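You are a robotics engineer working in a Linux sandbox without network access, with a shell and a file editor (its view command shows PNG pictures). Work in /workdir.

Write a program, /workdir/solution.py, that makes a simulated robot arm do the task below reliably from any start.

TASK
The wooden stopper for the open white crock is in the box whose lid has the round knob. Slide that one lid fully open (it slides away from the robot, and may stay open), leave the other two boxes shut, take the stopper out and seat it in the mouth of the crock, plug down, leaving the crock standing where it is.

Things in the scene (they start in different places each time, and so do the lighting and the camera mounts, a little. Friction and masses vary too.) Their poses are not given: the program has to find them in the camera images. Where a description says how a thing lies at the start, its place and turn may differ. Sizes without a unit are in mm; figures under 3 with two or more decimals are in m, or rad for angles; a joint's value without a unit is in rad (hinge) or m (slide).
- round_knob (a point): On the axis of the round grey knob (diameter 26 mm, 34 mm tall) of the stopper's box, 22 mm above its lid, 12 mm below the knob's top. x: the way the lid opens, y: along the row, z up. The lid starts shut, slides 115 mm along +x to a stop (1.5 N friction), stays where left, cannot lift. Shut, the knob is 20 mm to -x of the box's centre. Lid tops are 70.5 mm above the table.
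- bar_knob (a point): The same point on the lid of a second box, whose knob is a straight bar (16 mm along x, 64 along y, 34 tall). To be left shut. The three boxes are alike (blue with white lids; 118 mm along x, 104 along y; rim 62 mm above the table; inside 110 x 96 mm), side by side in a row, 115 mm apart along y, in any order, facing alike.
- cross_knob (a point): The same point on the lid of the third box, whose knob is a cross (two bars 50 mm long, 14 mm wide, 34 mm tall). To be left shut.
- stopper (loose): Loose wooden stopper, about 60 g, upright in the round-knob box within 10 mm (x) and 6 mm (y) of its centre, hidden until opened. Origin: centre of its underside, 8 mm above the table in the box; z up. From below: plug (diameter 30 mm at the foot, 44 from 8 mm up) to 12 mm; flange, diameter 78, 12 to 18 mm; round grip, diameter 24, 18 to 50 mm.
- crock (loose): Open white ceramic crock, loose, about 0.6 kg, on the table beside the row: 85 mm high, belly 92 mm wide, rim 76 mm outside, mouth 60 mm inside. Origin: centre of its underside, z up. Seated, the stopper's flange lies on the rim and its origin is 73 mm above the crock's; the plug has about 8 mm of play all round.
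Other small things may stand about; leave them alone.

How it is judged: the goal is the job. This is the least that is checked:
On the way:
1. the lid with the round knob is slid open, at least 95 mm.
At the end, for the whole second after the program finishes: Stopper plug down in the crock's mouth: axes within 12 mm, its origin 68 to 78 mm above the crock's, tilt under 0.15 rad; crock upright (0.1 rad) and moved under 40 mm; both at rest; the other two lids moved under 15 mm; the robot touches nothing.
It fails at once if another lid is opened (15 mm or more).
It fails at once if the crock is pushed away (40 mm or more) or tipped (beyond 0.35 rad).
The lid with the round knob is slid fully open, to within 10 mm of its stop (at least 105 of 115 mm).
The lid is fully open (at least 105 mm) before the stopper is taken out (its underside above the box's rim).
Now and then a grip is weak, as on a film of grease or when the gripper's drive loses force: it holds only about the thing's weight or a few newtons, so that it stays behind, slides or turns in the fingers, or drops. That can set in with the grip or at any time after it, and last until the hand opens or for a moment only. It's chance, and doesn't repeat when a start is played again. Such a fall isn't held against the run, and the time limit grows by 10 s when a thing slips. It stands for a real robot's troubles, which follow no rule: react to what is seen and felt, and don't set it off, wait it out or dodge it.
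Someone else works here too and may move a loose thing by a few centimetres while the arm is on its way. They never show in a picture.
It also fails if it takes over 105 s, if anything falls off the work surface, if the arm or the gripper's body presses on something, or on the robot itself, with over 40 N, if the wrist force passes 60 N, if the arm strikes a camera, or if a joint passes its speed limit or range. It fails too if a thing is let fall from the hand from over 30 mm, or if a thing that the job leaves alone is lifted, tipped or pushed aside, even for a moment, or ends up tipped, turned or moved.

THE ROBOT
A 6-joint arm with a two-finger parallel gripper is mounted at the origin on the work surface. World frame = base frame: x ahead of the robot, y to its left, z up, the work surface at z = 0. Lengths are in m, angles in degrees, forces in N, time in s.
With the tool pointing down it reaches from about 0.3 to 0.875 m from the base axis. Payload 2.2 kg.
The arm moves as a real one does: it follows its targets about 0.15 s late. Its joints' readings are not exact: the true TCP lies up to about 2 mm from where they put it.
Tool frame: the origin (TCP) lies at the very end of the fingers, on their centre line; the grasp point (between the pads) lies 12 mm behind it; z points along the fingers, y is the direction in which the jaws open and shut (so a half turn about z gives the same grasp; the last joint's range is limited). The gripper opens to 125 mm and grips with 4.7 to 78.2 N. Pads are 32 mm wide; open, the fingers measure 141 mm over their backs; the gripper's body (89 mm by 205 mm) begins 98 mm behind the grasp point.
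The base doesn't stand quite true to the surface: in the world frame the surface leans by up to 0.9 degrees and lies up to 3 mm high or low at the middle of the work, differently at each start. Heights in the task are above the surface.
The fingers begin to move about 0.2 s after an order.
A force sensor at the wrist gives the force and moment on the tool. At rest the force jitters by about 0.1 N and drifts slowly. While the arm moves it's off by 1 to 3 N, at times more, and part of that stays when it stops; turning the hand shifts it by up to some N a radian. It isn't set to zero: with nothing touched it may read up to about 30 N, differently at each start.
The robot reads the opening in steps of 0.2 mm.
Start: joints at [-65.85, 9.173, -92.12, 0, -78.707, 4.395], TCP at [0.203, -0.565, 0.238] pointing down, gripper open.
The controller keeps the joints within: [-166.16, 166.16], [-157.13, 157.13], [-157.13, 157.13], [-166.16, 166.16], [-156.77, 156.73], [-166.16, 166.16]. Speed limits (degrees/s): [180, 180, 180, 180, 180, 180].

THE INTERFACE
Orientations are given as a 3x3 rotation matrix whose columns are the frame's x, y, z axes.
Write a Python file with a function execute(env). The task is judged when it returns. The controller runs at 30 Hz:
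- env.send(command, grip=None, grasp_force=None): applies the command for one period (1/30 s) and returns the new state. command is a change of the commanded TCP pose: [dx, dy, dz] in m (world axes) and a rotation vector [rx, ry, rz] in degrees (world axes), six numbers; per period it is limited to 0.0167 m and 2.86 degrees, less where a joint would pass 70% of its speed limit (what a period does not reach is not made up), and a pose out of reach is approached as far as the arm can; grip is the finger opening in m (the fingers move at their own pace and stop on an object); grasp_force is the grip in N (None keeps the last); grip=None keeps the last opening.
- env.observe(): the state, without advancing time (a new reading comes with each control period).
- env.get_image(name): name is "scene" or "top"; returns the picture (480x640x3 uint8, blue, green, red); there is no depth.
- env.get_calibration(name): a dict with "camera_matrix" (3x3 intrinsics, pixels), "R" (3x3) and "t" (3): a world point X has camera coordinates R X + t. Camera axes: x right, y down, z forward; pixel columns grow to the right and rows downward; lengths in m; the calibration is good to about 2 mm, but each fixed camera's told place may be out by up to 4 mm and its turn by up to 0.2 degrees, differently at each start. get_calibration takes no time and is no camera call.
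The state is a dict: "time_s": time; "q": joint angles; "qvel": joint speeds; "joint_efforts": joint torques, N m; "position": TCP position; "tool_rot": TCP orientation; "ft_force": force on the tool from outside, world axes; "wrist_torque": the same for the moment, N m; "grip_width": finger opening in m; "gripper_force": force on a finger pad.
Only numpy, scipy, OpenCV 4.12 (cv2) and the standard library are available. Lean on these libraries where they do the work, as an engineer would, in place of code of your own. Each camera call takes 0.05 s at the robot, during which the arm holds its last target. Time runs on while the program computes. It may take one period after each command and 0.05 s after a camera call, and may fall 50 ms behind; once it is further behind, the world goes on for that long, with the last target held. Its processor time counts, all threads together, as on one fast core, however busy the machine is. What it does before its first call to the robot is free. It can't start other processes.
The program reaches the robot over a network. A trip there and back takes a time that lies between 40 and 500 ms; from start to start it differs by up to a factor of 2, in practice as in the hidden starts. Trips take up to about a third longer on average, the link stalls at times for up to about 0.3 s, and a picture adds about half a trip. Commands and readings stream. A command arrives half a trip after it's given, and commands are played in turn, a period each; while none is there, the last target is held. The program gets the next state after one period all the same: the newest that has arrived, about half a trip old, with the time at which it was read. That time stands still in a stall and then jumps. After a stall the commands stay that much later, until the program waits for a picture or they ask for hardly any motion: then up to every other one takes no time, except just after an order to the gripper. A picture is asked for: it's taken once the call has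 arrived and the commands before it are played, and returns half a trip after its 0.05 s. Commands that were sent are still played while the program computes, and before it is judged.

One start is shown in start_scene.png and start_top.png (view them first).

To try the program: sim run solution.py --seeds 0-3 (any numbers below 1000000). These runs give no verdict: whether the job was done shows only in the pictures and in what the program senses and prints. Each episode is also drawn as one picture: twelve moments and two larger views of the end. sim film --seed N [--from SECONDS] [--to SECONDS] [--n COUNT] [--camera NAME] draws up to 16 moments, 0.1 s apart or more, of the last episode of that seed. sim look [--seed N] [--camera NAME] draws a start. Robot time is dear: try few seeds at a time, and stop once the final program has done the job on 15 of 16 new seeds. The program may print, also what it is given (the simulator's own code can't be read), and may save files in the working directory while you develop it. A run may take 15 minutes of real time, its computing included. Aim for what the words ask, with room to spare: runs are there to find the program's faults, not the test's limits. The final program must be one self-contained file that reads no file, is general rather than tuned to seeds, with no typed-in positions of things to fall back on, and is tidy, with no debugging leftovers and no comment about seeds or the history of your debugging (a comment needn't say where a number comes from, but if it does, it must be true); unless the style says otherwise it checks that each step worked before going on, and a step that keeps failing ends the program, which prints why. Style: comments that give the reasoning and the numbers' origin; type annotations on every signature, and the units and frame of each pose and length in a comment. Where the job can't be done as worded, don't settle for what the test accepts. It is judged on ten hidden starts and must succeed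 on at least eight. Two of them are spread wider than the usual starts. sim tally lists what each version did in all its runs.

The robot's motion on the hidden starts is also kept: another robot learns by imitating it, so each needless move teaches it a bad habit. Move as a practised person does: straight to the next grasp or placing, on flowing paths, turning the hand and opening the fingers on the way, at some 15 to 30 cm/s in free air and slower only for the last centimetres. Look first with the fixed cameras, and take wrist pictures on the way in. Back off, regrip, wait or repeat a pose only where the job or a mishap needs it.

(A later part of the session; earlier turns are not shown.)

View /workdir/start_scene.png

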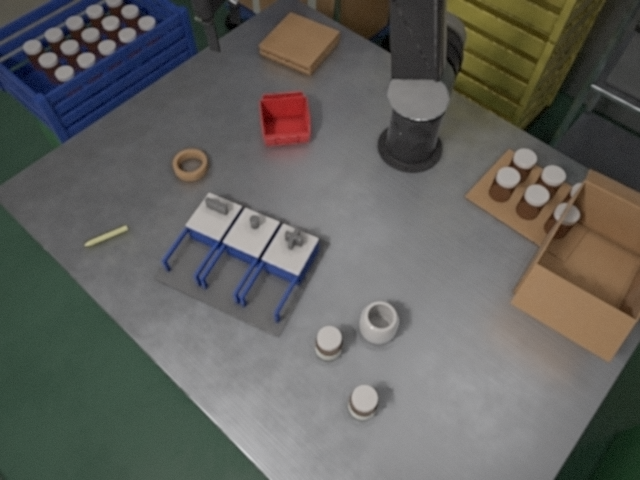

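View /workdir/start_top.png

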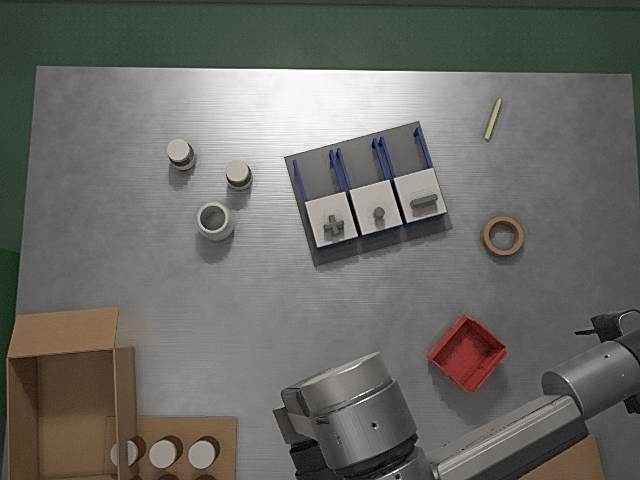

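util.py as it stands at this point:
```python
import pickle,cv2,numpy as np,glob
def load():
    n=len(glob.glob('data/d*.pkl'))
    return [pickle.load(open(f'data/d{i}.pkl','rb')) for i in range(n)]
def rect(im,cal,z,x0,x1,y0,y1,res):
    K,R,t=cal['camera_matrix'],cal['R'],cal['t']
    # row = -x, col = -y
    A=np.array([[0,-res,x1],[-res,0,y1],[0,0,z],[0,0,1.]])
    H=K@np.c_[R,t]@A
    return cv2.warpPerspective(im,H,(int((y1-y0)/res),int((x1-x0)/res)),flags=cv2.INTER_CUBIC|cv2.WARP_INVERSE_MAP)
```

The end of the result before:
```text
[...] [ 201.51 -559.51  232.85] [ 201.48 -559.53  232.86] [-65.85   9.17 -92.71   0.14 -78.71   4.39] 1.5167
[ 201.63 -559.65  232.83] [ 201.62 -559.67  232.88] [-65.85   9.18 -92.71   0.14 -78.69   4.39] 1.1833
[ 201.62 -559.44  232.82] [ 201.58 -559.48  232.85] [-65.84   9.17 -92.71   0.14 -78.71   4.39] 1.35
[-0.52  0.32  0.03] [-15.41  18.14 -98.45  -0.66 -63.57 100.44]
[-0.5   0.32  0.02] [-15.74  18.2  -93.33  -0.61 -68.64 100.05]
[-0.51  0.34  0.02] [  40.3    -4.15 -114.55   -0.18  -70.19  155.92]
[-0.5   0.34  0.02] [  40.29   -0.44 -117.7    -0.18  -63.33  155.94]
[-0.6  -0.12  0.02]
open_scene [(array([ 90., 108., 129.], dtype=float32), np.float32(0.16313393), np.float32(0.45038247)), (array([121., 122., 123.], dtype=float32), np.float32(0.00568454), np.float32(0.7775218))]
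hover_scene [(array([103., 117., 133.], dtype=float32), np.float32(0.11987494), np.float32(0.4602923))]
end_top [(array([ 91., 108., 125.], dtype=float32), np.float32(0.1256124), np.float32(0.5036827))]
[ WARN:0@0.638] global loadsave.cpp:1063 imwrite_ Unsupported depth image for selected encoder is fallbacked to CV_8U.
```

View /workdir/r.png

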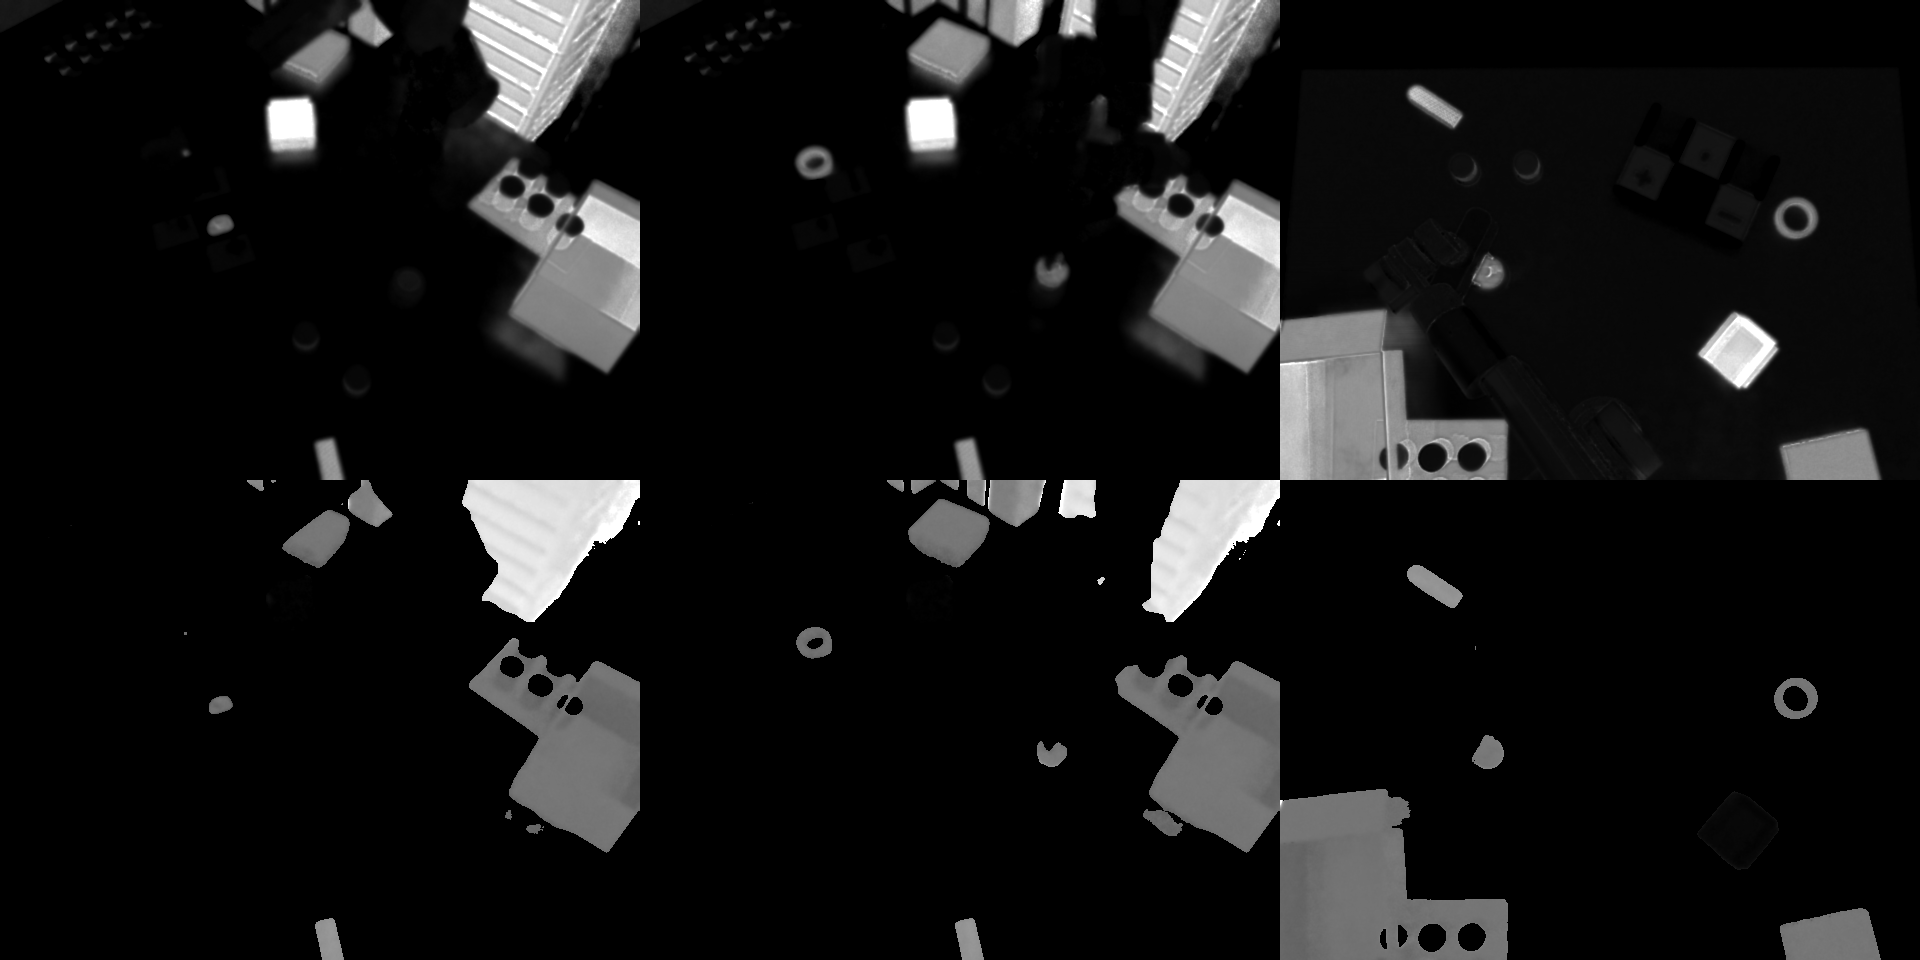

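```bash
cd /workdir; cat > solution.py <<'E'
"""Open the round-knob box, take the stopper out and seat it in the crock.

Lengths are in m, angles in rad and forces in N unless marked. Points and directions are in the
world frame unless marked. Heights take the table as z = 0; it is really some millimetres off, so
grasps leave room for that and the seating ends on touch.
"""
from __future__ import annotations

import itertools
from dataclasses import dataclass
from typing import Any, Callable, Sequence

import cv2
import numpy as np
from scipy.optimize import least_squares
from scipy.spatial.transform import Rotation, Slerp

Array = np.ndarray
UP = np.array([0.0, 0.0, 1.0])

# The things, from the task description (m; *_Z are heights above the table).
LID_Z = 0.0705
LID_HALF = np.array([0.059, 0.052])  # half size along the box's x and y
LID_TRAVEL = 0.115
BOX_PITCH = 0.115
BOX_FLOOR_Z = 0.008
KNOB_X = -0.020  # shut knob from the box's centre, along the box's x
KNOB_HEIGHT = 0.034
KNOB_DIAMETER = 0.026
CROCK_Z = 0.085
MOUTH_RADIUS = 0.030
SEATED_Z = 0.073  # the seated stopper's origin
GRIP_DIAMETER = 0.024
FLANGE_RADIUS = 0.039
FLANGE_MIDDLE = 0.015  # above the stopper's origin
# Plug, flange and grip: each is the hull of circles (height above the stopper's origin, radius).
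STOPPER_PARTS = (np.array([[0.0, 0.015], [0.008, 0.022], [0.012, 0.022]]),
                 np.array([[0.012, FLANGE_RADIUS], [0.018, FLANGE_RADIUS]]),
                 np.array([[0.018, 0.012], [0.050, 0.012]]))

# The robot, from its description. At the start it sags some millimetres below the controller's
# target, so commands are summed from the stated start pose rather than from the first reading.
PERIOD = 1 / 30  # s
START_POSITION = np.array([0.203, -0.565, 0.238])  # TCP, m
START_HEADING = np.radians(-65.85 - 4.395 - 90)  # of the tool's y: joint 1 - joint 6 - 90 degrees
WRIST_RANGE = np.radians(150)  # joint 6 stops at 166 degrees
# The part of the table that is searched (centre and half size, m): the arm's reach ahead of it.
WORK_CENTRE = np.array([0.55, 0.0, 0.0])
WORK_HALF = (0.36, 0.60)

# How the job is done.
FREE, NEAR, CLOSE, FEEL = 0.28, 0.16, 0.06, 0.012  # speeds, m/s
ACCELERATION = 0.8  # m/s^2
TURN_RATE = np.radians(50)  # mean, per s; the peak is 1.5 times this, under the limit of 86 degrees/s
OPENING = 0.060  # 17 mm spare each side of knob or grip, yet the fingers stay inside the flange's outline
KNOB_FORCE = 6.0  # light, so that the pads slide on the knob where the table leans
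STOPPER_FORCE = 12.0  # ample for 60 g, and the stopper slides in the pads before it presses hard
KNOB_TCP_Z = LID_Z + 0.011  # clears the lid with the table's and the arm's errors added up
GRASP_HEIGHT = 0.027  # TCP above the stopper's origin: 9 mm over the flange, 23 mm of pad on the grip
CARRY_Z = 0.130  # carried stopper's origin: 25 mm over the knobs, the tallest things on the way
TOUCH_FORCE = 4.0  # just over the sensor's error of 1 to 3 N in motion
BUMP_FORCE = 15.0
TRIES = 5


class Failure(Exception):
    """The job cannot go on; the message says why."""


class Mishap(Exception):
    """The stopper is not where it should be; it has to be found and picked up again."""


@dataclass
class Box:
    """A box's pose in the world frame."""

    centre: Array  # on the table, m
    yaw: float  # heading of the way its lid opens, rad

    @property
    def forward(self) -> Array:
        """Unit vector along which the lid opens."""
        return turn_z(self.yaw)[:, 0]

    def holds(self, point: Array) -> bool:
        """Whether an upright stopper with its origin at `point` (world, m) is in the box.

        It has 16 and 9 mm of room along x and y; 6 mm more allow for the cameras' error.
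        """
        local = (point - self.centre) @ turn_z(self.yaw)
        return bool(np.all(np.abs(local) < [0.022, 0.015, 0.025]))


@dataclass
class Stopper:
    """The stopper's pose in the world frame, and how well the pictures bear it out."""

    origin: Array  # centre of its underside, m
    axis: Array  # unit vector from plug to grip
    seen: float = 0.0  # matched outline in the poorest view, as a share of the flange's circumference
    cost: float = 0.0  # of the fit, for comparing poses

    @property
    def tilt(self) -> float:
        """Angle of the axis from the vertical, rad."""
        return float(np.arccos(np.clip(self.axis[2], -1, 1)))


# ---------------------------------------------------------------- geometry

def turn_z(yaw: float) -> Array:
    """Rotation matrix for `yaw` (rad) about z."""
    return Rotation.from_rotvec(yaw * UP).as_matrix()


def heading(vector: Array) -> float:
    """Angle (rad) of a vector's horizontal part from the world's x."""
    return float(np.arctan2(vector[1], vector[0]))


def wrap(angle: float) -> float:
    """The same angle (rad) between -pi and pi."""
    return (angle + np.pi) % (2 * np.pi) - np.pi


def unit(vector: Array) -> Array:
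    """The vector scaled to length 1."""
    return vector / max(np.linalg.norm(vector), 1e-9)


def at_height(point: Array, z: float) -> Array:
    """The point (world, m) moved vertically to height `z` (m)."""
    return np.array([point[0], point[1], z])


def ring(count: int) -> Array:
    """Unit vectors spread evenly round the xy plane, shape (count, 3)."""
    angle = np.linspace(0, 2 * np.pi, count, endpoint=False)
    return np.stack([np.cos(angle), np.sin(angle), 0 * angle], axis=1)


def grid(centre: Array, half: Sequence[float], step: float) -> Array:
    """A level grid of points, shape (n, m, 3), reaching `half` (m, in x and y) from `centre`."""
    nx, ny = (int(round(h / step)) for h in half)
    x, y = np.mgrid[-nx:nx + 1, -ny:ny + 1] * step
    return np.stack([x, y, 0 * x], axis=-1) + centre


def hand_down(jaw_heading: float) -> Rotation:
    """Tool orientation (world) that points down with its y, the jaws' line, at `jaw_heading` (rad)."""
    jaw = turn_z(jaw_heading)[:, 0]
    return Rotation.from_matrix(np.c_[np.cross(UP, jaw), jaw, -UP])


def righting(axis: Array) -> Rotation:
    """The least rotation (world) that stands the unit vector `axis` upright."""
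    return Rotation.align_vectors([UP], [axis])[0]


# ---------------------------------------------------------------- pictures

class View:
    """One picture with its camera's projection."""

    def __init__(self, image: Array, calibration: dict[str, Any]) -> None:
        rot, shift = np.asarray(calibration["R"]), np.asarray(calibration["t"])
        self.matrix = np.asarray(calibration["camera_matrix"]) @ np.c_[rot, shift]
        self.eye = -rot.T @ shift  # the camera's place, world, m
        image = image.astype(np.float32)
        # Red shows white against blue best; its logarithm makes contrast independent of the light.
        self.light = np.log(image[..., 2] + 10)
        blue, _, red = cv2.split(cv2.GaussianBlur(image, (0, 0), 0.7))
        # Wood is about +0.2 and the boxes are well under -0.1; the grey table gives the zero.
        self.warmth = (red - blue) / (red + blue + 20)
        self.warmth -= np.median(self.sample(self.warmth, grid(WORK_CENTRE, (0.25, 0.4), 0.02)))
        self.wood = self.warmth

    def correct(self, error: Array) -> None:
        """Allow for the camera showing things `error` (world, m) away from where they are."""
        self.matrix[:, 3] += self.matrix[:, :3] @ error
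        self.eye = self.eye - error

    def project(self, points: Array) -> Array:
        """Pixels, shape (..., 2), of world points (m), shape (..., 3)."""
        scaled = points @ self.matrix[:, :3].T + self.matrix[:, 3]
        return scaled[..., :2] / scaled[..., 2:]

    def locate(self, pixel: Array, z: float) -> Array:
        """The world point (m) at height `z` (m) that a pixel shows."""
        ray = np.linalg.solve(self.matrix[:, :3], np.r_[pixel, 1.0])
        return self.eye + ray * (z - self.eye[2]) / ray[2]

    def sample(self, channel: Array, points: Array) -> Array:
        """Values of a picture-sized `channel` at world points (m), shape (n, m, 3)."""
        pixels = self.project(points).astype(np.float32)
        return cv2.remap(channel, pixels, None, cv2.INTER_LINEAR, borderMode=cv2.BORDER_REPLICATE)


class Cameras:
    """The two fixed cameras, with what has been learnt about each."""

    def __init__(self, env: Any) -> None:
        self.env = env
        self.error = {"top": np.zeros(3), "scene": np.zeros(3)}  # shown minus true place, world, m
        self.clutter: dict[str, Array] = {}

    def look(self, name: str) -> View:
        """Take a picture. Wood colour in the first one, with the stopper still hidden, is clutter."""
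        view = View(self.env.get_image(name), self.env.get_calibration(name))
        view.correct(self.error[name])
        if name not in self.clutter:
            self.clutter[name] = cv2.dilate(np.uint8(view.warmth > 0.08), np.ones((3, 3))) > 0
        view.wood = np.where(self.clutter[name], np.float32(0), view.warmth)
        return view


def triangulate(views: Sequence[View], points: Sequence[Array], height_error: float) -> Array:
    """The best world point (m) on the lines of sight through `points` (world, m), one per view.

    A line is good to about 3 mm, and the height given with the points to `height_error` (m).
    """
    lhs, rhs = np.outer(UP, UP) / height_error**2, UP * points[0][2] / height_error**2
    for view, point in zip(views, points):
        ray = unit(point - view.eye)
        across = (np.eye(3) - np.outer(ray, ray)) / 0.003**2
        lhs, rhs = lhs + across, rhs + across @ point
    return np.linalg.solve(lhs, rhs)


def fit_edges(view: View, points: Array, normals: Array, jacobian: Array, reach: float) -> tuple[Array, float]:
    """Match a model to the bright-to-dark edges within `reach` (m) of its `points` (world, m).

    `jacobian` says how far each point moves along its normal per model parameter. Returns the
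    change of the parameters and the share of points that then lie on an edge.
    """
    step = 0.0005
    along = np.arange(-reach - 3 * step, reach + 3.5 * step, step)
    lines = points[:, None] + along[:, None] * normals[:, None]
    profile = cv2.GaussianBlur(np.exp(view.sample(view.light, lines)), (7, 1), 1.5)
    fall = (profile[:, :-6] - profile[:, 6:]) / profile.mean(axis=1, keepdims=True)
    offsets, contrast = along[3:-3][fall.argmax(axis=1)], fall.max(axis=1)
    contrast[view.sample(view.wood, lines).max(axis=1) > 0.08] = 0  # behind the stopper
    weights = np.clip(contrast / 0.1, 0.01, 1)
    change = least_squares(lambda p: weights * (jacobian @ p - offsets), np.zeros(jacobian.shape[1]),
                           jac=lambda p: weights[:, None] * jacobian, loss="cauchy", f_scale=0.001, max_nfev=15).x
    return change, float(np.mean((np.abs(jacobian @ change - offsets) < 0.0015) & (contrast > 0.03)))


# ---------------------------------------------------------------- finding the boxes

ROW_STEP = 0.004  # m per cell of the coarse search


def row_templates() -> list[tuple[float, Array, Array]]:
    """For each yaw (rad) of the row: a template of the lids' edges and one of the blue rails."""
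    patch, templates = grid(np.zeros(3), (0.24, 0.24), ROW_STEP), []
    for yaw in np.radians(np.arange(-66, 67, 3)):  # the lids open away from the robot
        x, y, _ = np.moveaxis(patch @ turn_z(yaw), -1, 0)
        y = np.abs(y - BOX_PITCH * np.clip(np.round(y / BOX_PITCH), -1, 1))
        outside = np.maximum(np.abs(x) - LID_HALF[0], y - LID_HALF[1])
        edges = -np.sign(outside) * (np.abs(outside) < 2 * ROW_STEP)
        rails = (x > LID_HALF[0]) & (x < LID_HALF[0] + LID_TRAVEL) & (y < LID_HALF[1] + 0.002) & (y > 0.044)
        templates.append((yaw, edges.astype(np.float32), np.float32(rails) - np.float32(outside < 0)))
    return templates


ROW_TEMPLATES = row_templates()


def search_row(top: View) -> tuple[Array, float]:
    """Rough centre of the middle lid (world, m) and yaw (rad), searched round the bluest spot."""
    blueness = np.clip((-top.warmth - 0.1) / 0.15, 0, 1)
    area = grid(at_height(WORK_CENTRE, LID_Z), WORK_HALF, 2 * ROW_STEP)
    density = cv2.GaussianBlur(top.sample(blueness, area), (0, 0), 0.1 / (2 * ROW_STEP))
    area = grid(area.reshape(-1, 3)[density.argmax()], (0.38, 0.38), ROW_STEP)
    blue, light = top.sample(blueness, area), top.sample(top.light, area)
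    light = np.tanh(3 * (light - cv2.GaussianBlur(light, (0, 0), 3)))
    scores = np.array([cv2.matchTemplate(light, edges, cv2.TM_CCORR) + cv2.matchTemplate(blue, rails, cv2.TM_CCORR)
                       for _, edges, rails in ROW_TEMPLATES])
    k, i, j = np.unravel_index(scores.argmax(), scores.shape)
    yaw, edges, _ = ROW_TEMPLATES[k]
    return area[i + len(edges) // 2, j + len(edges) // 2], yaw


def fit_row(view: View, centre: Array, yaw: float) -> tuple[Array, float, float]:
    """Refine the middle lid's centre (world, m) and the yaw (rad); also the share of edge matched."""
    outline, outward = [], []  # in the row's frame
    for slot, axis, side, share in itertools.product((-1, 0, 1), (0, 1), (-1, 1), np.linspace(-0.85, 0.85, 12)):
        normal, tangent = side * np.eye(3)[axis], np.eye(3)[1 - axis]
        outline.append(normal * LID_HALF[axis] + tangent * share * LID_HALF[1 - axis] + [0, slot * BOX_PITCH, 0])
        outward.append(normal)
    for reach in (0.016, 0.007, 0.004):  # the first covers the two cameras' disagreement
        arms, normals = np.array(outline) @ turn_z(yaw).T, np.array(outward) @ turn_z(yaw).T
        # Parameters: x, y, yaw, and a growth all round that takes up the picture's blur.
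        jacobian = np.c_[normals[:, :2], np.cross(arms, normals)[:, 2], np.ones(len(arms))]
        change, matched = fit_edges(view, centre + arms, normals, jacobian, reach)
        centre, yaw = centre + [change[0], change[1], 0], yaw + change[2]
    return centre, yaw, matched


def knob_scores(view: View, centre: Array, yaw: float) -> Array:
    """Correlation of each lid's dark patch (rows, from -y) with a round, bar and cross knob (columns).

    `centre` is the middle lid's (world, m), `yaw` the row's (rad).
    """
    corners = np.array([[1, 1, 0], [1, -1, 0], [-1, -1, 0], [-1, 1, 0]])
    knobs = ([ring(12) * KNOB_DIAMETER / 2], [corners * [0.008, 0.032, 0]],
             [corners * [0.007, 0.025, 0], corners * [0.025, 0.007, 0]])  # footprints, lid's frame, m
    turn, scores = turn_z(yaw), np.zeros((3, 3))
    for slot in range(3):
        lid = centre + turn @ [0, (slot - 1) * BOX_PITCH, 0]
        points = lid + grid(np.zeros(3), LID_HALF - 0.006, 0.002) @ turn.T
        light = view.sample(view.light, points)
        dark = np.clip(np.percentile(light, 75) - light, 0, 0.45)
        for kind, footprints in enumerate(knobs):
            mask = np.zeros(view.light.shape, np.uint8)
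            for footprint in footprints:
                solid = lid + (np.vstack([footprint, footprint + KNOB_HEIGHT * UP]) + [KNOB_X, 0, 0]) @ turn.T
                cv2.fillConvexPoly(mask, cv2.convexHull(np.int32(view.project(solid) * 16)), 255, shift=4)
            scores[slot, kind] = np.corrcoef(dark.ravel(), view.sample(mask, points).ravel())[0, 1]
    return scores


def find_box(cameras: Cameras, views: dict[str, View]) -> Box | None:
    """The round-knob box, or None if in doubt. Also makes the cameras agree on the row's place."""
    rough = search_row(views["top"])
    centres, yaws, matched = zip(*(fit_row(view, *rough) for view in views.values()))
    if min(matched) < 0.35 or max(matched) < 0.7:
        return None
    scores = sum(knob_scores(*args) for args in zip(views.values(), centres, yaws))
    # There is one knob of each kind, so a slot is scored by the best order with the round one there.
    by_slot = [max(scores[[0, 1, 2], order].sum() for order in itertools.permutations(range(3)) if order[slot] == 0)
               for slot in range(3)]
    if np.diff(sorted(by_slot))[-1] < 0.15:
        return None
    centre = at_height(triangulate(list(views.values()), centres, 0.0025), LID_Z)
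    yaw = float(np.average(yaws, weights=matched))
    for (name, view), shown in zip(views.items(), centres):
        cameras.error[name] += shown - centre
        view.correct(shown - centre)
    return Box(at_height(centre, 0) + turn_z(yaw) @ [0, (int(np.argmax(by_slot)) - 1) * BOX_PITCH, 0], yaw)


# ---------------------------------------------------------------- finding the crock

def rim_scores(view: View, centre: Array, half: Sequence[float], step: float) -> tuple[Array, Array]:
    """A grid of places (world, m) round `centre`, and how like the crock's rim each looks (up to 1).

    The rim (radius 30 to 38 mm) is colourless and brighter than the mouth inside it and the shoulder
    outside. That rules out lidded jars and coloured rings. Parts behind the stopper do not count.
    """
    area = grid(centre, half, step)
    margin = int(0.044 / step) + 1
    wide = grid(centre, (np.array(area.shape[:2]) // 2 + margin) * step, step)
    light = view.sample(view.light, wide)
    grey = np.abs(view.sample(view.warmth, wide)) < 0.09
    clear = view.sample(view.wood, wide) < 0.08

    def shifted(channel: Array, offset: Array) -> Array:
        """The channel's values at `offset` (world, m) from each place."""
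        i, j = margin + np.round(offset[:2] / step).astype(int)
        return channel[i:i + area.shape[0], j:j + area.shape[1]]

    total, count = np.zeros(area.shape[:2]), np.zeros(area.shape[:2])
    for way in ring(24):
        inside, rim, outside = (shifted(light, radius * way) for radius in (0.025, 0.034, 0.043))
        visible = shifted(clear, 0.025 * way) & shifted(clear, 0.034 * way)
        evidence = 4 * np.clip(rim - inside, -0.2, 0.2) + 2 * np.clip(rim - outside, -0.1, 0.1)
        total += evidence * (visible & shifted(grey, 0.034 * way))
        count += visible
    return area, total / np.maximum(count, 14)


def find_mouth(view: View, near: Array, reach: float) -> Array | None:
    """Centre of the crock's mouth (world, m) as this view shows it, within `reach` (m) of `near`."""
    area, scores = rim_scores(view, at_height(near, CROCK_Z), (reach, reach), 0.002)
    centre, ways = area.reshape(-1, 3)[cv2.GaussianBlur(scores, (0, 0), 1).argmax()], ring(48)
    for edge_reach in (0.006, 0.004):
        change, matched = fit_edges(view, centre + MOUTH_RADIUS * ways, -ways,
                                    np.c_[-ways[:, :2], np.ones(len(ways))], edge_reach)
        centre = centre + [change[0], change[1], 0]
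    # Blur changes the mouth's apparent radius by about 1 mm; much more means it is something else.
    return centre if scores.max() > 0.55 and matched > 0.45 and abs(change[2]) < 0.0025 else None


def find_crock(views: Sequence[View]) -> Array | None:
    """Centre of the crock's mouth (world, m), searched over the whole work area."""
    maps = [rim_scores(view, at_height(WORK_CENTRE, CROCK_Z), WORK_HALF, 0.003) for view in views]
    agreed = sum(cv2.dilate(scores, np.ones((5, 5))) for _, scores in maps)  # views may differ by 12 mm
    rough = maps[0][0].reshape(-1, 3)[agreed.argmax()]
    found = [mouth for mouth in (find_mouth(view, rough, 0.016) for view in views) if mouth is not None]
    return np.mean(found, axis=0) if found else None


# ---------------------------------------------------------------- finding the stopper

OUTLINE_STEP = 0.004  # m between the points of an outline
SUPPORT_WAYS = ring(48)[:, :2]


def wood_outline(view: View, near: Array, reach: float) -> Array | None:
    """Outline (pixels) of the largest patch of wood within about `reach` (m) of `near` (world, m)."""
    middle = view.project(near)
    scale = np.linalg.norm(view.project(near + 0.001 * unit(np.cross(UP, near - view.eye))) - middle) / 0.001
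    size, zoom = 2 * int((reach + FLANGE_RADIUS) * scale) + 1, 4  # zoomed for edges finer than a pixel
    patch = cv2.resize(cv2.getRectSubPix(view.wood, (size, size), tuple(middle)), None, fx=zoom, fy=zoom)
    contours, _ = cv2.findContours(np.uint8(patch > 0.1), cv2.RETR_EXTERNAL, cv2.CHAIN_APPROX_NONE)
    largest = max(contours, key=cv2.contourArea, default=None)
    if largest is None or cv2.contourArea(largest) < 0.15 * np.pi * (FLANGE_RADIUS * scale * zoom)**2:
        return None
    pixels = (largest[:, 0] + 0.5) / zoom - size / 2 + middle
    length = np.r_[0, np.cumsum(np.linalg.norm(np.diff(pixels, axis=0), axis=1))] / scale
    return pixels[np.searchsorted(length, np.arange(0, length[-1], OUTLINE_STEP))]


def silhouette_distances(view: View, pixels: Array, flange: Array, axis: Array) -> Array:
    """How far (m) pixels lie outside the silhouette of a stopper with its flange at `flange` (world, m).

    Each part is convex, so the distance is the largest overshoot of its extent over all directions.
    """
    middle = view.project(flange)
    jacobian = (view.project(flange + 0.001 * np.eye(3)) - middle).T / 0.001
    ways = SUPPORT_WAYS @ jacobian
    scale = np.linalg.norm(ways, axis=1)
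    along = ways @ axis / scale
    across = np.sqrt(np.maximum(1 - along**2, 0))
    reached = (pixels - middle) @ SUPPORT_WAYS.T / scale
    extents = [(np.outer(part[:, 0] - FLANGE_MIDDLE, along) + np.outer(part[:, 1], across)).max(axis=0)
               for part in STOPPER_PARTS]
    return np.min([(reached - extent).max(axis=1) for extent in extents], axis=0)


def fit_stopper(sights: Sequence[tuple[View, Array]], guess: Stopper, height_error: float,
                tilt_error: float) -> Stopper:
    """Fit the stopper to its outlines (pixels, one per view), starting from `guess`.

    The guess's height is trusted to `height_error` (m) and its axis to `tilt_error` (rad). Outline
    well inside the silhouette is where something hides the stopper, and counts for little.
    """
    start, frame = guess.origin + FLANGE_MIDDLE * guess.axis, righting(guess.axis).inv().as_matrix()
    # Parameters, in units of their spread: place (3), tilt (2), how much blur shrinks the patch (1),
    # and per view a sideways error of the camera (2).
    spread = np.r_[0.03, 0.03, height_error, tilt_error, tilt_error, 0.001, np.full(2 * len(sights), 0.002)]

    def pose(values: Array) -> tuple[Array, Array]:
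        """The flange's centre (world, m) and the axis."""
        return start + values[:3], frame @ unit(np.r_[values[3:5], 1.0])

    def distances(values: Array) -> list[Array]:
        """Per view, the outline's distances (m) outside the silhouette."""
        flange, axis = pose(values)
        return [silhouette_distances(view, pixels, flange + np.r_[values[6 + 2 * k:8 + 2 * k], 0], axis) + values[5]
                for k, (view, pixels) in enumerate(sights)]

    def residuals(scaled: Array, tolerance: float) -> Array:
        """Soft L1 loss outside the silhouette, Cauchy inside, beyond `tolerance` (m); then the priors."""
        miss = np.concatenate(distances(scaled * spread)) / tolerance
        loss = np.where(miss > 0, 2 * np.sqrt(1 + miss**2) - 2, np.log1p(miss**2))
        return np.r_[np.sign(miss) * np.sqrt(loss), scaled]

    scaled = np.zeros(len(spread))
    for tolerance in (0.003, 0.001):
        fit = least_squares(residuals, scaled, args=(tolerance,), max_nfev=15, ftol=1e-3)
        scaled = fit.x
    flange, axis = pose(scaled * spread)
    matched = min(np.sum(np.abs(misses) < 0.0015) for misses in distances(scaled * spread))
    return Stopper(flange - FLANGE_MIDDLE * axis, axis, matched * OUTLINE_STEP / (2 * np.pi * FLANGE_RADIUS), fit.cost)


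def see_stopper(view: View, expected: Stopper, tilt_error: float) -> Stopper | None:
    """The stopper in one view, at the expected height and near the expected place, if enough shows."""
    outline = wood_outline(view, expected.origin + FLANGE_MIDDLE * expected.axis, 0.03)
    if outline is None:
        return None
    stopper = fit_stopper([(view, outline)], expected, 0.0005, tilt_error)
    return stopper if stopper.seen > 0.4 else None


def wood_spot(view: View) -> Array | None:
    """The pixel in the work area with most new wood colour round it, if there is any to speak of."""
    area = grid(at_height(WORK_CENTRE, 0.03), np.add(WORK_HALF, 0.08), 0.004)
    area = area[area[:, 0, 0] > 0.15]  # nearer than this is the robot's own base
    share = cv2.GaussianBlur(np.float32(view.sample(view.wood, area) > 0.1), (0, 0), 6)
    return view.project(area.reshape(-1, 3)[share.argmax()]) if share.max() > 0.25 else None


def search_stopper(views: Sequence[View]) -> Stopper | None:
    """The stopper in any pose anywhere in the work area; it has to show well in both views."""
    spots = [wood_spot(view) for view in views]
    if any(spot is None for spot in spots):
        return None
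    flange = triangulate(views, [view.locate(spot, 0.04) for view, spot in zip(views, spots)], 0.05)
    sights = [(view, wood_outline(view, flange, 0.03)) for view in views]
    if any(outline is None for _, outline in sights):
        return None
    best = fit_stopper(sights, Stopper(flange - FLANGE_MIDDLE * UP, UP), 0.03, 0.5)
    if best.seen < 0.75 or best.tilt > 0.15:
        # It may lean on something, or lie on its flange and grip, which tilts it by 130 degrees.
        axes = [np.sin(tilt) * way + np.cos(tilt) * UP for tilt in np.radians([45, 130]) for way in ring(6)]
        fits = [fit_stopper(sights, Stopper(flange - FLANGE_MIDDLE * axis, axis), 0.03, 0.5) for axis in axes]
        best = min(fits + [best], key=lambda fit: fit.cost)
    return best if best.seen > 0.45 else None


# ---------------------------------------------------------------- moving

def timed_path(points: Sequence[Array], speeds: Sequence[float], blend: float) -> Array:
    """Positions (world, m), one per period, from rest to rest along `points`.

    Each leg has its speed limit (m/s), and each corner is rounded over `blend` (m) either side.
    """
    legs = [(a, b, speed) for a, b, speed in zip(points, points[1:], speeds) if np.linalg.norm(b - a) > 1e-4]
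    if not legs:
        return np.array([points[-1]])
    cuts = [unit(b - a) * min(blend, 0.49 * np.linalg.norm(b - a)) for a, b, _ in legs]
    curves = []  # quadratic Bezier curves: three points, and the speed limits of the two halves
    for k, (a, b, speed) in enumerate(legs):
        first, last = a + cuts[k] * (k > 0), b - cuts[k] * (k < len(legs) - 1)
        curves.append((first, (first + last) / 2, last, speed, speed))
        if k < len(legs) - 1:
            curves.append((last, b, b + cuts[k + 1], speed, legs[k + 1][2]))
    samples, limits = [], []
    for a, b, c, before, after in curves:
        u = np.linspace(0, 1, 2 + int(np.linalg.norm(c - a) / 0.0005), endpoint=False)[:, None]
        samples.append((1 - u)**2 * a + 2 * u * (1 - u) * b + u**2 * c)
        limits.append(np.where(u[:, 0] < 0.5, before, after))
    path = np.vstack(samples + [legs[-1][1]])
    steps = np.linalg.norm(np.diff(path, axis=0), axis=1)
    bend = np.linalg.norm(np.diff(np.diff(path, axis=0) / steps[:, None], axis=0), axis=1)
    curvature = 2 * bend / (steps[1:] + steps[:-1]) + 1e-6
    square = np.r_[0, np.minimum(np.concatenate(limits)[1:]**2, ACCELERATION / curvature), 0]
    # The speed's square changes by at most 2 a per length, both speeding up and slowing down.
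    ramp = 2 * ACCELERATION * np.r_[0, np.cumsum(steps)]
    speed = np.sqrt(np.maximum(0, np.minimum(np.minimum.accumulate(square - ramp) + ramp,
                                             np.minimum.accumulate((square + ramp)[::-1])[::-1] - ramp)))
    times = np.r_[0, np.cumsum(2 * steps / (speed[1:] + speed[:-1]))]
    ticks = np.linspace(0, times[-1], int(np.ceil(times[-1] / PERIOD)) + 1)[1:]
    return np.stack([np.interp(ticks, times, column) for column in path.T], axis=1)


class Arm:
    """Streams TCP targets and keeps the newest reading, which is up to half a second behind them."""

    def __init__(self, env: Any) -> None:
        self.env = env
        self.target = START_POSITION.copy()  # commanded TCP, world, m
        self.rotation = hand_down(START_HEADING)  # commanded tool orientation, world
        self.order: dict[str, float] = {}  # for the gripper, sent with the next command

    @property
    def position(self) -> Array:
        """The TCP as read (world, m)."""
        return np.array(self.env.observe()["position"])

    @property
    def force(self) -> Array:
        """The wrist force as read, with the sensor's offset (world, N)."""
        return np.array(self.env.observe()["ft_force"])

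    @property
    def width(self) -> float:
        """The fingers' opening as read (m)."""
        return float(self.env.observe()["grip_width"])

    @property
    def time(self) -> float:
        """When the newest reading was taken (s)."""
        return float(self.env.observe()["time_s"])

    @property
    def jaw_heading(self) -> float:
        """Heading (rad) of the commanded tool's y."""
        return heading(self.rotation.as_matrix()[:, 1])

    def step(self, position: Array, rotation: Rotation) -> None:
        """Command a TCP pose (world, m) for one period."""
        turn = (rotation * self.rotation.inv()).as_rotvec(degrees=True)
        self.env.send(np.r_[position - self.target, turn], **self.order)
        self.target, self.rotation, self.order = position.copy(), rotation, {}

    def hold(self, seconds: float) -> None:
        """Keep the target for a time."""
        for _ in range(round(seconds / PERIOD)):
            self.step(self.target, self.rotation)

    def nearest_heading(self, options: Sequence[float], place: Array) -> float:
        """Of the jaw headings `options` (rad), the one nearest the present that joint 6 allows at `place`.

        Pointing down, joint 6 is the azimuth of `place` (world, m) less the heading less 90 degrees.
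        """
        def joint_6(jaw: float) -> float:
            """Its angle (rad) for a heading."""
            return wrap(heading(place) - jaw - np.pi / 2)

        unturned = wrap(heading(self.target) - self.jaw_heading - np.pi / 2) + heading(place) - heading(self.target)
        return min((jaw for jaw in options if abs(joint_6(jaw)) < WRIST_RANGE),
                   key=lambda jaw: abs(joint_6(jaw) - unturned))

    def move(self, points: Sequence[Array], speeds: Sequence[float], blend: float = 0.04,
             rotation: Rotation | None = None, turning: tuple[float, float] = (0.0, 0.8),
             stop: Callable[[], bool] | None = None) -> bool:
        """Follow `points` (TCP, world, m) at `speeds` (m/s); returns False if `stop` cut it short.

        The hand turns to `rotation` (world) over the `turning` shares of the time.
        """
        path = np.vstack([self.target, timed_path([self.target, *points], speeds, blend)])
        goal = self.rotation if rotation is None else rotation
        turn = Slerp([0, 1], Rotation.concatenate([self.rotation, goal]))
        turn_time = (goal * self.rotation.inv()).magnitude() / TURN_RATE / (turning[1] - turning[0])
        rate = 1 / max(len(path) - 1, turn_time / PERIOD)  # share of the path per period
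        shares, done, pace, braking = np.linspace(0, 1, len(path)), 0.0, 1.0, False
        while done < 1 and pace > 0:
            done = min(1.0, done + pace * rate + 1e-9)
            position = np.array([np.interp(done, shares, column) for column in path.T])
            speed = np.linalg.norm(position - self.target) / PERIOD
            turned = np.interp(done, turning, (0, 1))
            self.step(position, turn(turned**2 * (3 - 2 * turned)))
            braking = braking or (stop is not None and stop())
            if braking:  # along the path, at twice the usual deceleration
                pace *= 1 - 2 * ACCELERATION * PERIOD / max(speed, 1e-6)
        return not braking

    def wait_for(self, done: Callable[[], bool], seconds: float) -> bool:
        """Keep the target until `done`; returns False if that takes over `seconds`."""
        for _ in range(round(seconds / PERIOD)):
            if done():
                return True
            self.hold(PERIOD)
        return done()

    def close(self, force: float) -> float:
        """Close the fingers with `force` (N), and return the width (m) at which they stop."""
        self.order = {"grip": 0.0, "grasp_force": force}
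        start = width = self.width
        since = self.time
        for _ in range(round(2.5 / PERIOD)):
            self.hold(PERIOD)
            if abs(self.width - width) > 0.0005 or width > start - 0.003:
                width, since = self.width, self.time
            elif self.time - since > 0.05:
                break
        return self.width

    def release(self) -> None:
        """Open the fingers. They start 0.2 s after the order and the arm 0.15 s after its own."""
        self.order = {"grip": OPENING}
        self.hold(0.2)


# ---------------------------------------------------------------- the job

class Job:
    """The steps of the task, and what is known of the scene."""

    def __init__(self, env: Any) -> None:
        self.arm, self.cameras = Arm(env), Cameras(env)
        self.box, self.mouth = self.survey()  # mouth: centre of the crock's, world, m

    def report(self, text: str) -> None:
        """Print a line of progress."""
        print(f"{self.arm.time:5.1f} s  {text}")

    def survey(self) -> tuple[Box, Array]:
        """Find the round-knob box and the crock's mouth (world, m) before the arm hides them."""
        for _ in range(3):
            views = {name: self.cameras.look(name) for name in ("top", "scene")}
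            box = find_box(self.cameras, views)
            mouth = find_crock(list(views.values()))
            if box is not None and mouth is not None:
                return box, mouth
        raise Failure("cannot make out the " + ("round-knob box" if box is None else "crock"))

    def run(self) -> None:
        """Open the lid, then pick and seat the stopper, fetching it anew after a mishap."""
        stopper = self.open_lid()
        for _ in range(TRIES):
            try:
                self.seat(self.pick(stopper))
                self.report("the stopper is seated")
                return
            except Mishap as mishap:
                self.report(str(mishap))
            stopper = self.find_again()
            if self.is_seated(stopper):
                self.report("the stopper has come to rest in its seat")
                return
        raise Failure(f"the stopper is not seated after {TRIES} tries")

    def open_lid(self) -> Stopper:
        """Slide the lid to its stop by the knob, let go, and return the uncovered stopper's pose.

        The jaws close along the slide. So a pad pushes the knob squarely, an error across the slide
        strains nothing, and the hand is already turned to centre the stopper where it has most play.
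        """
        arm, box = self.arm, self.box
        knob = at_height(box.centre + KNOB_X * box.forward, KNOB_TCP_Z)
        jaw = arm.nearest_heading([box.yaw, box.yaw + np.pi], knob)
        arm.order = {"grip": OPENING}
        arm.move([knob + 0.065 * UP, knob + 0.015 * UP, knob], [FREE, NEAR, CLOSE], 0.04, hand_down(jaw))
        width = arm.close(KNOB_FORCE)
        # The bar would give 16 mm and the cross 50; a knob met off centre can give some more than 26.
        if not KNOB_DIAMETER - 0.004 < width < KNOB_DIAMETER + 0.018:
            arm.release()
            raise Failure(f"the fingers closed to {width * 1000:.0f} mm, which is not the round knob")

        def slack() -> float:
            """The knob's distance (m) from the jaws' middle while only one pad touches it."""
            return max(0.0, arm.width - KNOB_DIAMETER) / 2

        shut, rest_force, travel = arm.position @ box.forward + slack(), arm.force, 0.0
        for _ in range(3):
            # 3 mm past the stop makes sure of it; the arm gives way by that much under some 5 N.
            ahead = shut + LID_TRAVEL + 0.003 + (slack() if travel else 0) - arm.target @ box.forward
            end = arm.target + ahead * box.forward
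            arm.move([end - min(0.012, ahead / 2) * box.forward, end], [NEAR, CLOSE])
            arm.hold(0.2)
            view = self.cameras.look("scene")
            travel = arm.position @ box.forward - slack() - shut
            # Closing may have nudged the lid open already; then the stop is felt a little early.
            blocked = (rest_force - arm.force) @ box.forward > TOUCH_FORCE
            if travel > LID_TRAVEL - (0.010 if blocked else 0.002):
                break
        else:
            arm.release()
            raise Failure(f"the lid sticks after {travel * 1000:.0f} mm")
        # The stop tells the box's place along the slide better than the cameras do.
        felt = (shut + travel - LID_TRAVEL - knob @ box.forward) * box.forward
        box.centre = box.centre + felt
        view.correct(-felt)
        self.mouth = self.mouth + felt
        for error in self.cameras.error.values():
            error -= felt
        arm.release()
        self.report(f"the lid is at its stop, slid {travel * 1000:.0f} mm")
        # If the hand hides the stopper, the box's middle will do: the jaws centre it along the slide,
        # and the pads are wider than its play across.
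        middle = Stopper(at_height(box.centre, BOX_FLOOR_Z), UP)
        stopper = see_stopper(view, middle, 0.01)
        return Stopper(stopper.origin, UP) if stopper is not None and box.holds(stopper.origin) else middle

    def pick(self, stopper: Stopper) -> Stopper:
        """Grasp the stopper by its grip, and return its pose in the tool frame (m)."""
        arm = self.arm
        if stopper.tilt > np.radians(65):
            raise Failure("the stopper lies on its grip, where the fingers cannot get at it")
        grasp = stopper.origin + GRASP_HEIGHT * stopper.axis
        if stopper.tilt > 0:  # jaws along the line it leans about, so that the pads lie flat on the grip
            line = heading(stopper.axis) + np.pi / 2
        else:
            line = self.box.yaw if self.box.holds(stopper.origin) else arm.jaw_heading
        # Beyond 35 degrees of lean the gripper's body would come down among the knobs.
        lean = Rotation.from_rotvec(unit(np.cross(UP, stopper.axis)) * min(stopper.tilt, np.radians(35)))
        rotation = lean * hand_down(arm.nearest_heading([line, line + np.pi], grasp))
        back = lean.apply(UP)
        clear_z = max(LID_Z + KNOB_HEIGHT + 0.018, grasp[2] + 0.045)  # fingertips over knobs and grip
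        above = grasp + back * (clear_z - grasp[2]) / back[2]
        rest_force = arm.force
        arm.order = {"grip": OPENING}
        if not arm.move([at_height(arm.target, max(clear_z, arm.target[2])), above, grasp + 0.02 * back, grasp],
                        [NEAR, FREE, NEAR, CLOSE], 0.02, rotation, (0.0, 0.6),
                        lambda: arm.position[2] < clear_z and arm.force[2] - rest_force[2] > BUMP_FORCE):
            arm.move([above], [NEAR])
            raise Mishap("the fingers met something on the way to the stopper")
        width = arm.close(STOPPER_FORCE)
        if abs(width - GRIP_DIAMETER) > 0.008:
            arm.release()
            arm.move([above], [NEAR])
            raise Mishap(f"the fingers closed to {width * 1000:.0f} mm, which is not the stopper's grip")
        self.report("the stopper is gripped")
        return Stopper(rotation.inv().apply(stopper.origin - grasp), rotation.inv().apply(stopper.axis))

    def dropped(self) -> bool:
        """Whether the fingers have closed on nothing."""
        return self.arm.width < GRIP_DIAMETER - 0.008

    def carry(self, held: Stopper, short: float) -> None:
        """Lift the stopper (`held`: tool frame, m) and bring it upright to `short` (m) before the crock.

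        Stopping short, with the gripper's long body across the scene camera's line of sight, leaves
        both the stopper and the crock's mouth in view.
        """
        arm = self.arm
        to_camera = unit(at_height(self.cameras.eye - self.mouth, 0))
        back = unit(at_height(self.box.centre - self.mouth, 0))
        place = at_height(self.mouth + short * unit(back - max(0.0, back @ to_camera) * to_camera), CARRY_Z)
        across = heading(to_camera) + np.radians([side + a for side in (0, 180) for a in range(60, 121, 5)])
        rotation = hand_down(arm.nearest_heading(across, place))
        rotation = righting(rotation.apply(held.axis)) * rotation
        hover = place - rotation.apply(held.origin)
        risen = at_height(arm.target, max(hover[2], arm.target[2] + 0.03 * (arm.target[2] < hover[2] - 0.01)))
        rise, length = risen[2] - arm.target[2], np.linalg.norm(hover - risen)
        if not arm.move([risen, hover], [NEAR, FREE], 0.04, rotation,
                        (min(0.4, rise / (rise + length + 1e-6)), 1.0), self.dropped):
            raise Mishap("the stopper slipped out of the fingers")

    def sight(self, held: Stopper) -> tuple[Stopper, float]:
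        """Stop before the crock, and update its mouth and the stopper's pose (`held`: tool frame, m).

        The crock may have been moved since the start, and the stopper may sit off centre. Both are
        measured in one picture, so that the camera's error cancels. Also returns how far (m) the
        mouth is from where it was thought to be.
        """
        arm, before = self.arm, self.mouth
        for short in (0.07, 0.11, 0.15):
            self.carry(held, short)
            arm.hold(0.2)
            view = self.cameras.look("scene")
            if self.dropped():
                raise Mishap("the stopper slipped out of the fingers")
            expected = Stopper(arm.position + arm.rotation.apply(held.origin), arm.rotation.apply(held.axis))
            stopper, mouth = see_stopper(view, expected, 0.1), find_mouth(view, self.mouth, 0.065)
            if mouth is not None:
                self.mouth = mouth
                if stopper is not None:
                    # One view tells a tilt to about 0.1 rad, and the rim levels that much anyway.
                    axis = stopper.axis if stopper.tilt > 0.15 else UP
                    origin = stopper.origin + FLANGE_MIDDLE * (stopper.axis - axis)
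                    held = Stopper(arm.rotation.inv().apply(origin - arm.position), arm.rotation.inv().apply(axis))
                return held, float(np.linalg.norm(mouth - before))
        raise Failure("cannot see the crock's mouth any more")

    def lower(self, held: Stopper) -> float:
        """Lower the stopper (`held`: tool frame, m) into the mouth; returns how early (m) it touches.

        The table's lean leaves the rim's height uncertain by about 6 mm. Touch is known half a second
        late, so the last stretch is slow enough to overshoot by no more than that again.
        """
        arm = self.arm
        rotation = righting(arm.rotation.apply(held.axis)) * arm.rotation
        seat = at_height(self.mouth, SEATED_Z) - rotation.apply(held.origin)
        rest_force = arm.force

        def touched() -> bool:
            """Whether the stopper is low enough to meet the crock, and bears on it."""
            return arm.position[2] < seat[2] + 0.035 and arm.force[2] - rest_force[2] > TOUCH_FORCE

        def ended() -> bool:
            """Whether there is no use in going on down."""
            return touched() or self.dropped()

        # A weak grip lets the hand go on until the fingertips meet the flange, 9 mm further.
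        heights = (CARRY_Z - SEATED_Z - 0.005, 0.018, 0.005, -0.018)
        arm.move([seat + height * UP for height in heights], [NEAR, NEAR, CLOSE, FEEL], 0.025, rotation,
                 (0.0, 0.4), ended)
        if not arm.wait_for(ended, 0.7):
            return -np.inf
        early = arm.position[2] - seat[2]
        if self.dropped():
            arm.move([at_height(arm.target, seat[2] + 0.07)], [NEAR])
            raise Mishap("the stopper slipped out of the fingers")
        arm.move([at_height(arm.target, arm.position[2] - 0.001)], [CLOSE])  # take back the overshoot
        return early

    def seat(self, held: Stopper) -> None:
        """Carry the stopper (`held`: tool frame, m) to the crock, set it in, let go and check it."""
        arm = self.arm
        for attempt in range(3):
            held, shift = self.sight(held)
            early = self.lower(held)
            self.report(f"the mouth was {shift * 1000:.0f} mm from where it was last seen; "
                        f"touched {early * 1000:+.0f} mm from the seat's height")
            # The plug would meet the top of the rim 12 mm early. If a second look shows the crock
            # where it was, the stopper just hangs lower in the fingers than thought.
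            if -np.inf < early < 0.008 or (attempt > 0 and shift < 0.008 and early > 0):
                break
        else:
            raise Failure("the stopper does not go into the crock's mouth")
        arm.release()
        arm.move([arm.target + 0.07 * UP], [NEAR])
        stopper = see_stopper(self.cameras.look("scene"), Stopper(at_height(self.mouth, SEATED_Z), UP), 0.1)
        if stopper is None or not self.is_seated(stopper):
            raise Mishap("the stopper does not look seated")

    def is_seated(self, stopper: Stopper) -> bool:
        """Whether a pose is level in the mouth: 8 mm of play, and some millimetres of camera error."""
        offset = stopper.origin - at_height(self.mouth, SEATED_Z)
        return bool(np.linalg.norm(offset[:2]) < 0.011 and abs(offset[2]) < 0.008 and stopper.tilt < 0.15)

    def find_again(self) -> Stopper:
        """Find the stopper after a mishap, swinging the arm aside only if it is in the way."""
        arm = self.arm
        arm.order = {"grip": OPENING}
        arm.move([at_height(arm.target, max(arm.target[2], CARRY_Z + GRASP_HEIGHT))], [NEAR])
        arm.hold(0.2)
        side = 0.0
        for _ in range(4):
            scene = self.cameras.look("scene")
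            stopper = see_stopper(scene, Stopper(at_height(self.box.centre, BOX_FLOOR_Z), UP), 0.1)
            if stopper is not None and stopper.tilt < 0.15 and self.box.holds(stopper.origin):
                return Stopper(stopper.origin, UP)
            stopper = search_stopper([self.cameras.look("top"), scene])
            if stopper is not None:
                if stopper.tilt > 0.15:
                    return stopper
                # Standing low, it is on the table, whose height is better known than the cameras tell.
                floor = BOX_FLOOR_Z if self.box.holds(stopper.origin) else 0.002
                return Stopper(at_height(stopper.origin, floor) if stopper.origin[2] < 0.02 else stopper.origin, UP)
            spot = wood_spot(scene)
            bearing = heading(arm.target if spot is None else scene.locate(spot, 0.04))
            side = -side or (1.0 if heading(arm.target) > bearing + 0.1 else -1.0)
            swing = np.clip(bearing + side * 0.6, -1.2, 0.9)  # 0.6 rad takes the forearm off the spot
            aside = turn_z(swing) @ [0.45, 0.0, 0.22]
            arm.move([aside], [FREE], rotation=hand_down(arm.jaw_heading + swing - heading(arm.target)))
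            arm.hold(0.2)
        raise Failure("cannot find the stopper")


def execute(env: Any) -> None:
    """Do the job, or print why it could not be done."""
    cv2.setNumThreads(1)
    try:
        Job(env).run()
    except Failure as failure:
        print(f"Stopped: {failure}")
E
python3 - <<'E'
s=open('/workdir/solution.py').read()
s=s.replace('''        self.clutter: dict[str, Array] = {}
''','''        self.clutter: dict[str, Array] = {}
        calibration = env.get_calibration("scene")
        self.scene_eye = -np.asarray(calibration["R"]).T @ calibration["t"]  # world, m
''').replace('self.cameras.eye','self.cameras.scene_eye')
open('/workdir/solution.py','w').write(s)
E
cat > wrap_body.py <<'E'

import pickle, os
_exec = execute
class Rec:
    def __init__(s, env): s.env=env; s.log=[]; s.pics=[]; s.cmd=START_POSITION.copy(); s.job=None; s.hook=HOOK(s)
    def send(s,c,**k):
        c,k=s.hook(c,k)
        st=s.env.send(c,**k); s.cmd=s.cmd+c[:3]; s.log.append((s.cmd,k,st)); return st
    def observe(s): return s.env.observe()
    def get_calibration(s,n): return s.env.get_calibration(n)
    def get_image(s,n):
        im=s.env.get_image(n); s.pics.append((n,im,s.env.get_calibration(n),s.env.observe(),len(s.log))); return im
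_see=see_stopper
def see_stopper(v,e,t):
    r=_see(v,e,t)
    print('      see',None if r is None else (np.round((r.origin-e.origin)*1e3,1),np.round(r.axis,2),round(r.seen,2)))
    return r
_search=search_stopper
def search_stopper(v):
    r=_search(v); print('      search',r); return r
def execute(env):
    r=Rec(env)
    try: _exec(r)
    finally:
        k=len(os.listdir('/workdir/logs')); print('log',k)
        pickle.dump((r.log,r.pics),open(f'/workdir/logs/l{k}.pkl','wb'))
E
echo 'def HOOK(s): return lambda c,k:(c,k)' > nohook.py
mkdir -p logs; cat solution.py nohook.py wrap_body.py > dev.py
cat > t2.py <<'E'
from util import load
from solution import *
import pickle,time
np.set_printoptions(precision=1,suppress=True,linewidth=200); cv2.setNumThreads(1)
class E:
    def __init__(s,d): s.d=d
    def get_image(s,n): return s.d[n]
    def get_calibration(s,n): return s.d[n+'_cal']
for d in load():
    t=time.process_time(); j=Job(E(d)); print(j.box.centre*1e3,np.degrees(j.box.yaw).round(1),j.mouth*1e3,round(time.process_time()-t,2))
log,pics,box,y,cr=pickle.load(open('x593.pkl','rb'))
d=load()[0]; j=Job(E(d))
for k,o in(('open',at_height(box,.008)),('lift',at_height(box,.128)),('hover',at_height(cr,.128)),('end',at_height(cr,.073))):
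    d['scene']=pics[k+'_scene'][0]; d['top']=pics[k+'_top'][0]; v=j.cameras.look('scene');t=time.process_time()
    r=see_stopper(v,Stopper(o,UP),0.1); print(k,r and ((r.origin-o)*1e3,r.axis*100,r.seen),time.process_time()-t); m=find_mouth(v,j.mouth,.065); print(m is not None and m*1e3)
r=search_stopper([j.cameras.look('top'),v]); print(r and (r.origin*1e3,r.axis*100,r.seen))
E
python3 t2.py
```

```text
[ 593.1 -214.1    0. ] -25.6 [392.  278.5  85. ] 0.55
[427.2 -85.1   0. ] 4.2 [361.5 322.   85. ] 0.51
[461.1 -97.5   0. ] 2.4 [434.9 343.5  85. ] 0.51
[474.5 -44.8   0. ] 16.0 [387.8 356.   85. ] 0.49
[ 572.2 -335.1    0. ] 1.0 [432.5 348.   85. ] 0.48
[473.3 -53.7   0. ] 9.6 [505.9 216.6  85. ] 0.5
[ 593.3 -118.9    0. ] 13.9 [377.  393.9  85. ] 0.49
[566.  -45.2   0. ] -21.2 [414.1 159.2  85. ] 0.48
[548.3 -72.8   0. ] 26.7 [368.7 216.6  85. ] 0.49
[637.4 -76.9   0. ] 15.9 [491.4 234.8  85. ] 0.5
[ 478.9 -312.3    0. ] 9.2 [455.6 332.4  85. ] 0.49
[ 437.2 -246.5    0. ] 4.6 [534.7 294.9  85. ] 0.49
[601.9 -94.5   0. ] -41.0 [534.1 267.4  85. ] 0.49
[ 464.1 -227.3    0. ] -10.3 [465.9 194.2  85. ] 0.49
[ 494.4 -196.8    0. ] -14.9 [407.6 366.4  85. ] 0.51
[ 517.7 -115.9    0. ] 2.3 [409.  377.2  85. ] 0.49
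open (array([-3.4, -3.4,  0.6]), array([ -4. , -27.1,  96.2]), np.float64(0.47338393329897077)) 0.06573718299999953
[389.7 277.5  85. ]
lift (array([0.3, 0. , 0.2]), array([ -9.9, -11.8,  98.8]), np.float64(0.6692669401813035)) 0.03351762700000016
[389.6 277.7  85. ]
hover (array([2.8, 0.7, 0. ]), array([ 5.6, -2.4, 99.8]), np.float64(0.522354685019554)) 0.044518453000000235
False
end (array([-3.5, -1.3,  0.2]), array([ 11.1, -10.8,  98.8]), np.float64(0.9141206987842194)) 0.04059209200000069
False
(array([393.3, 277.4,  78.7]), array([  7.5, -12.9,  98.9]), np.float64(0.6529433562744424))
```

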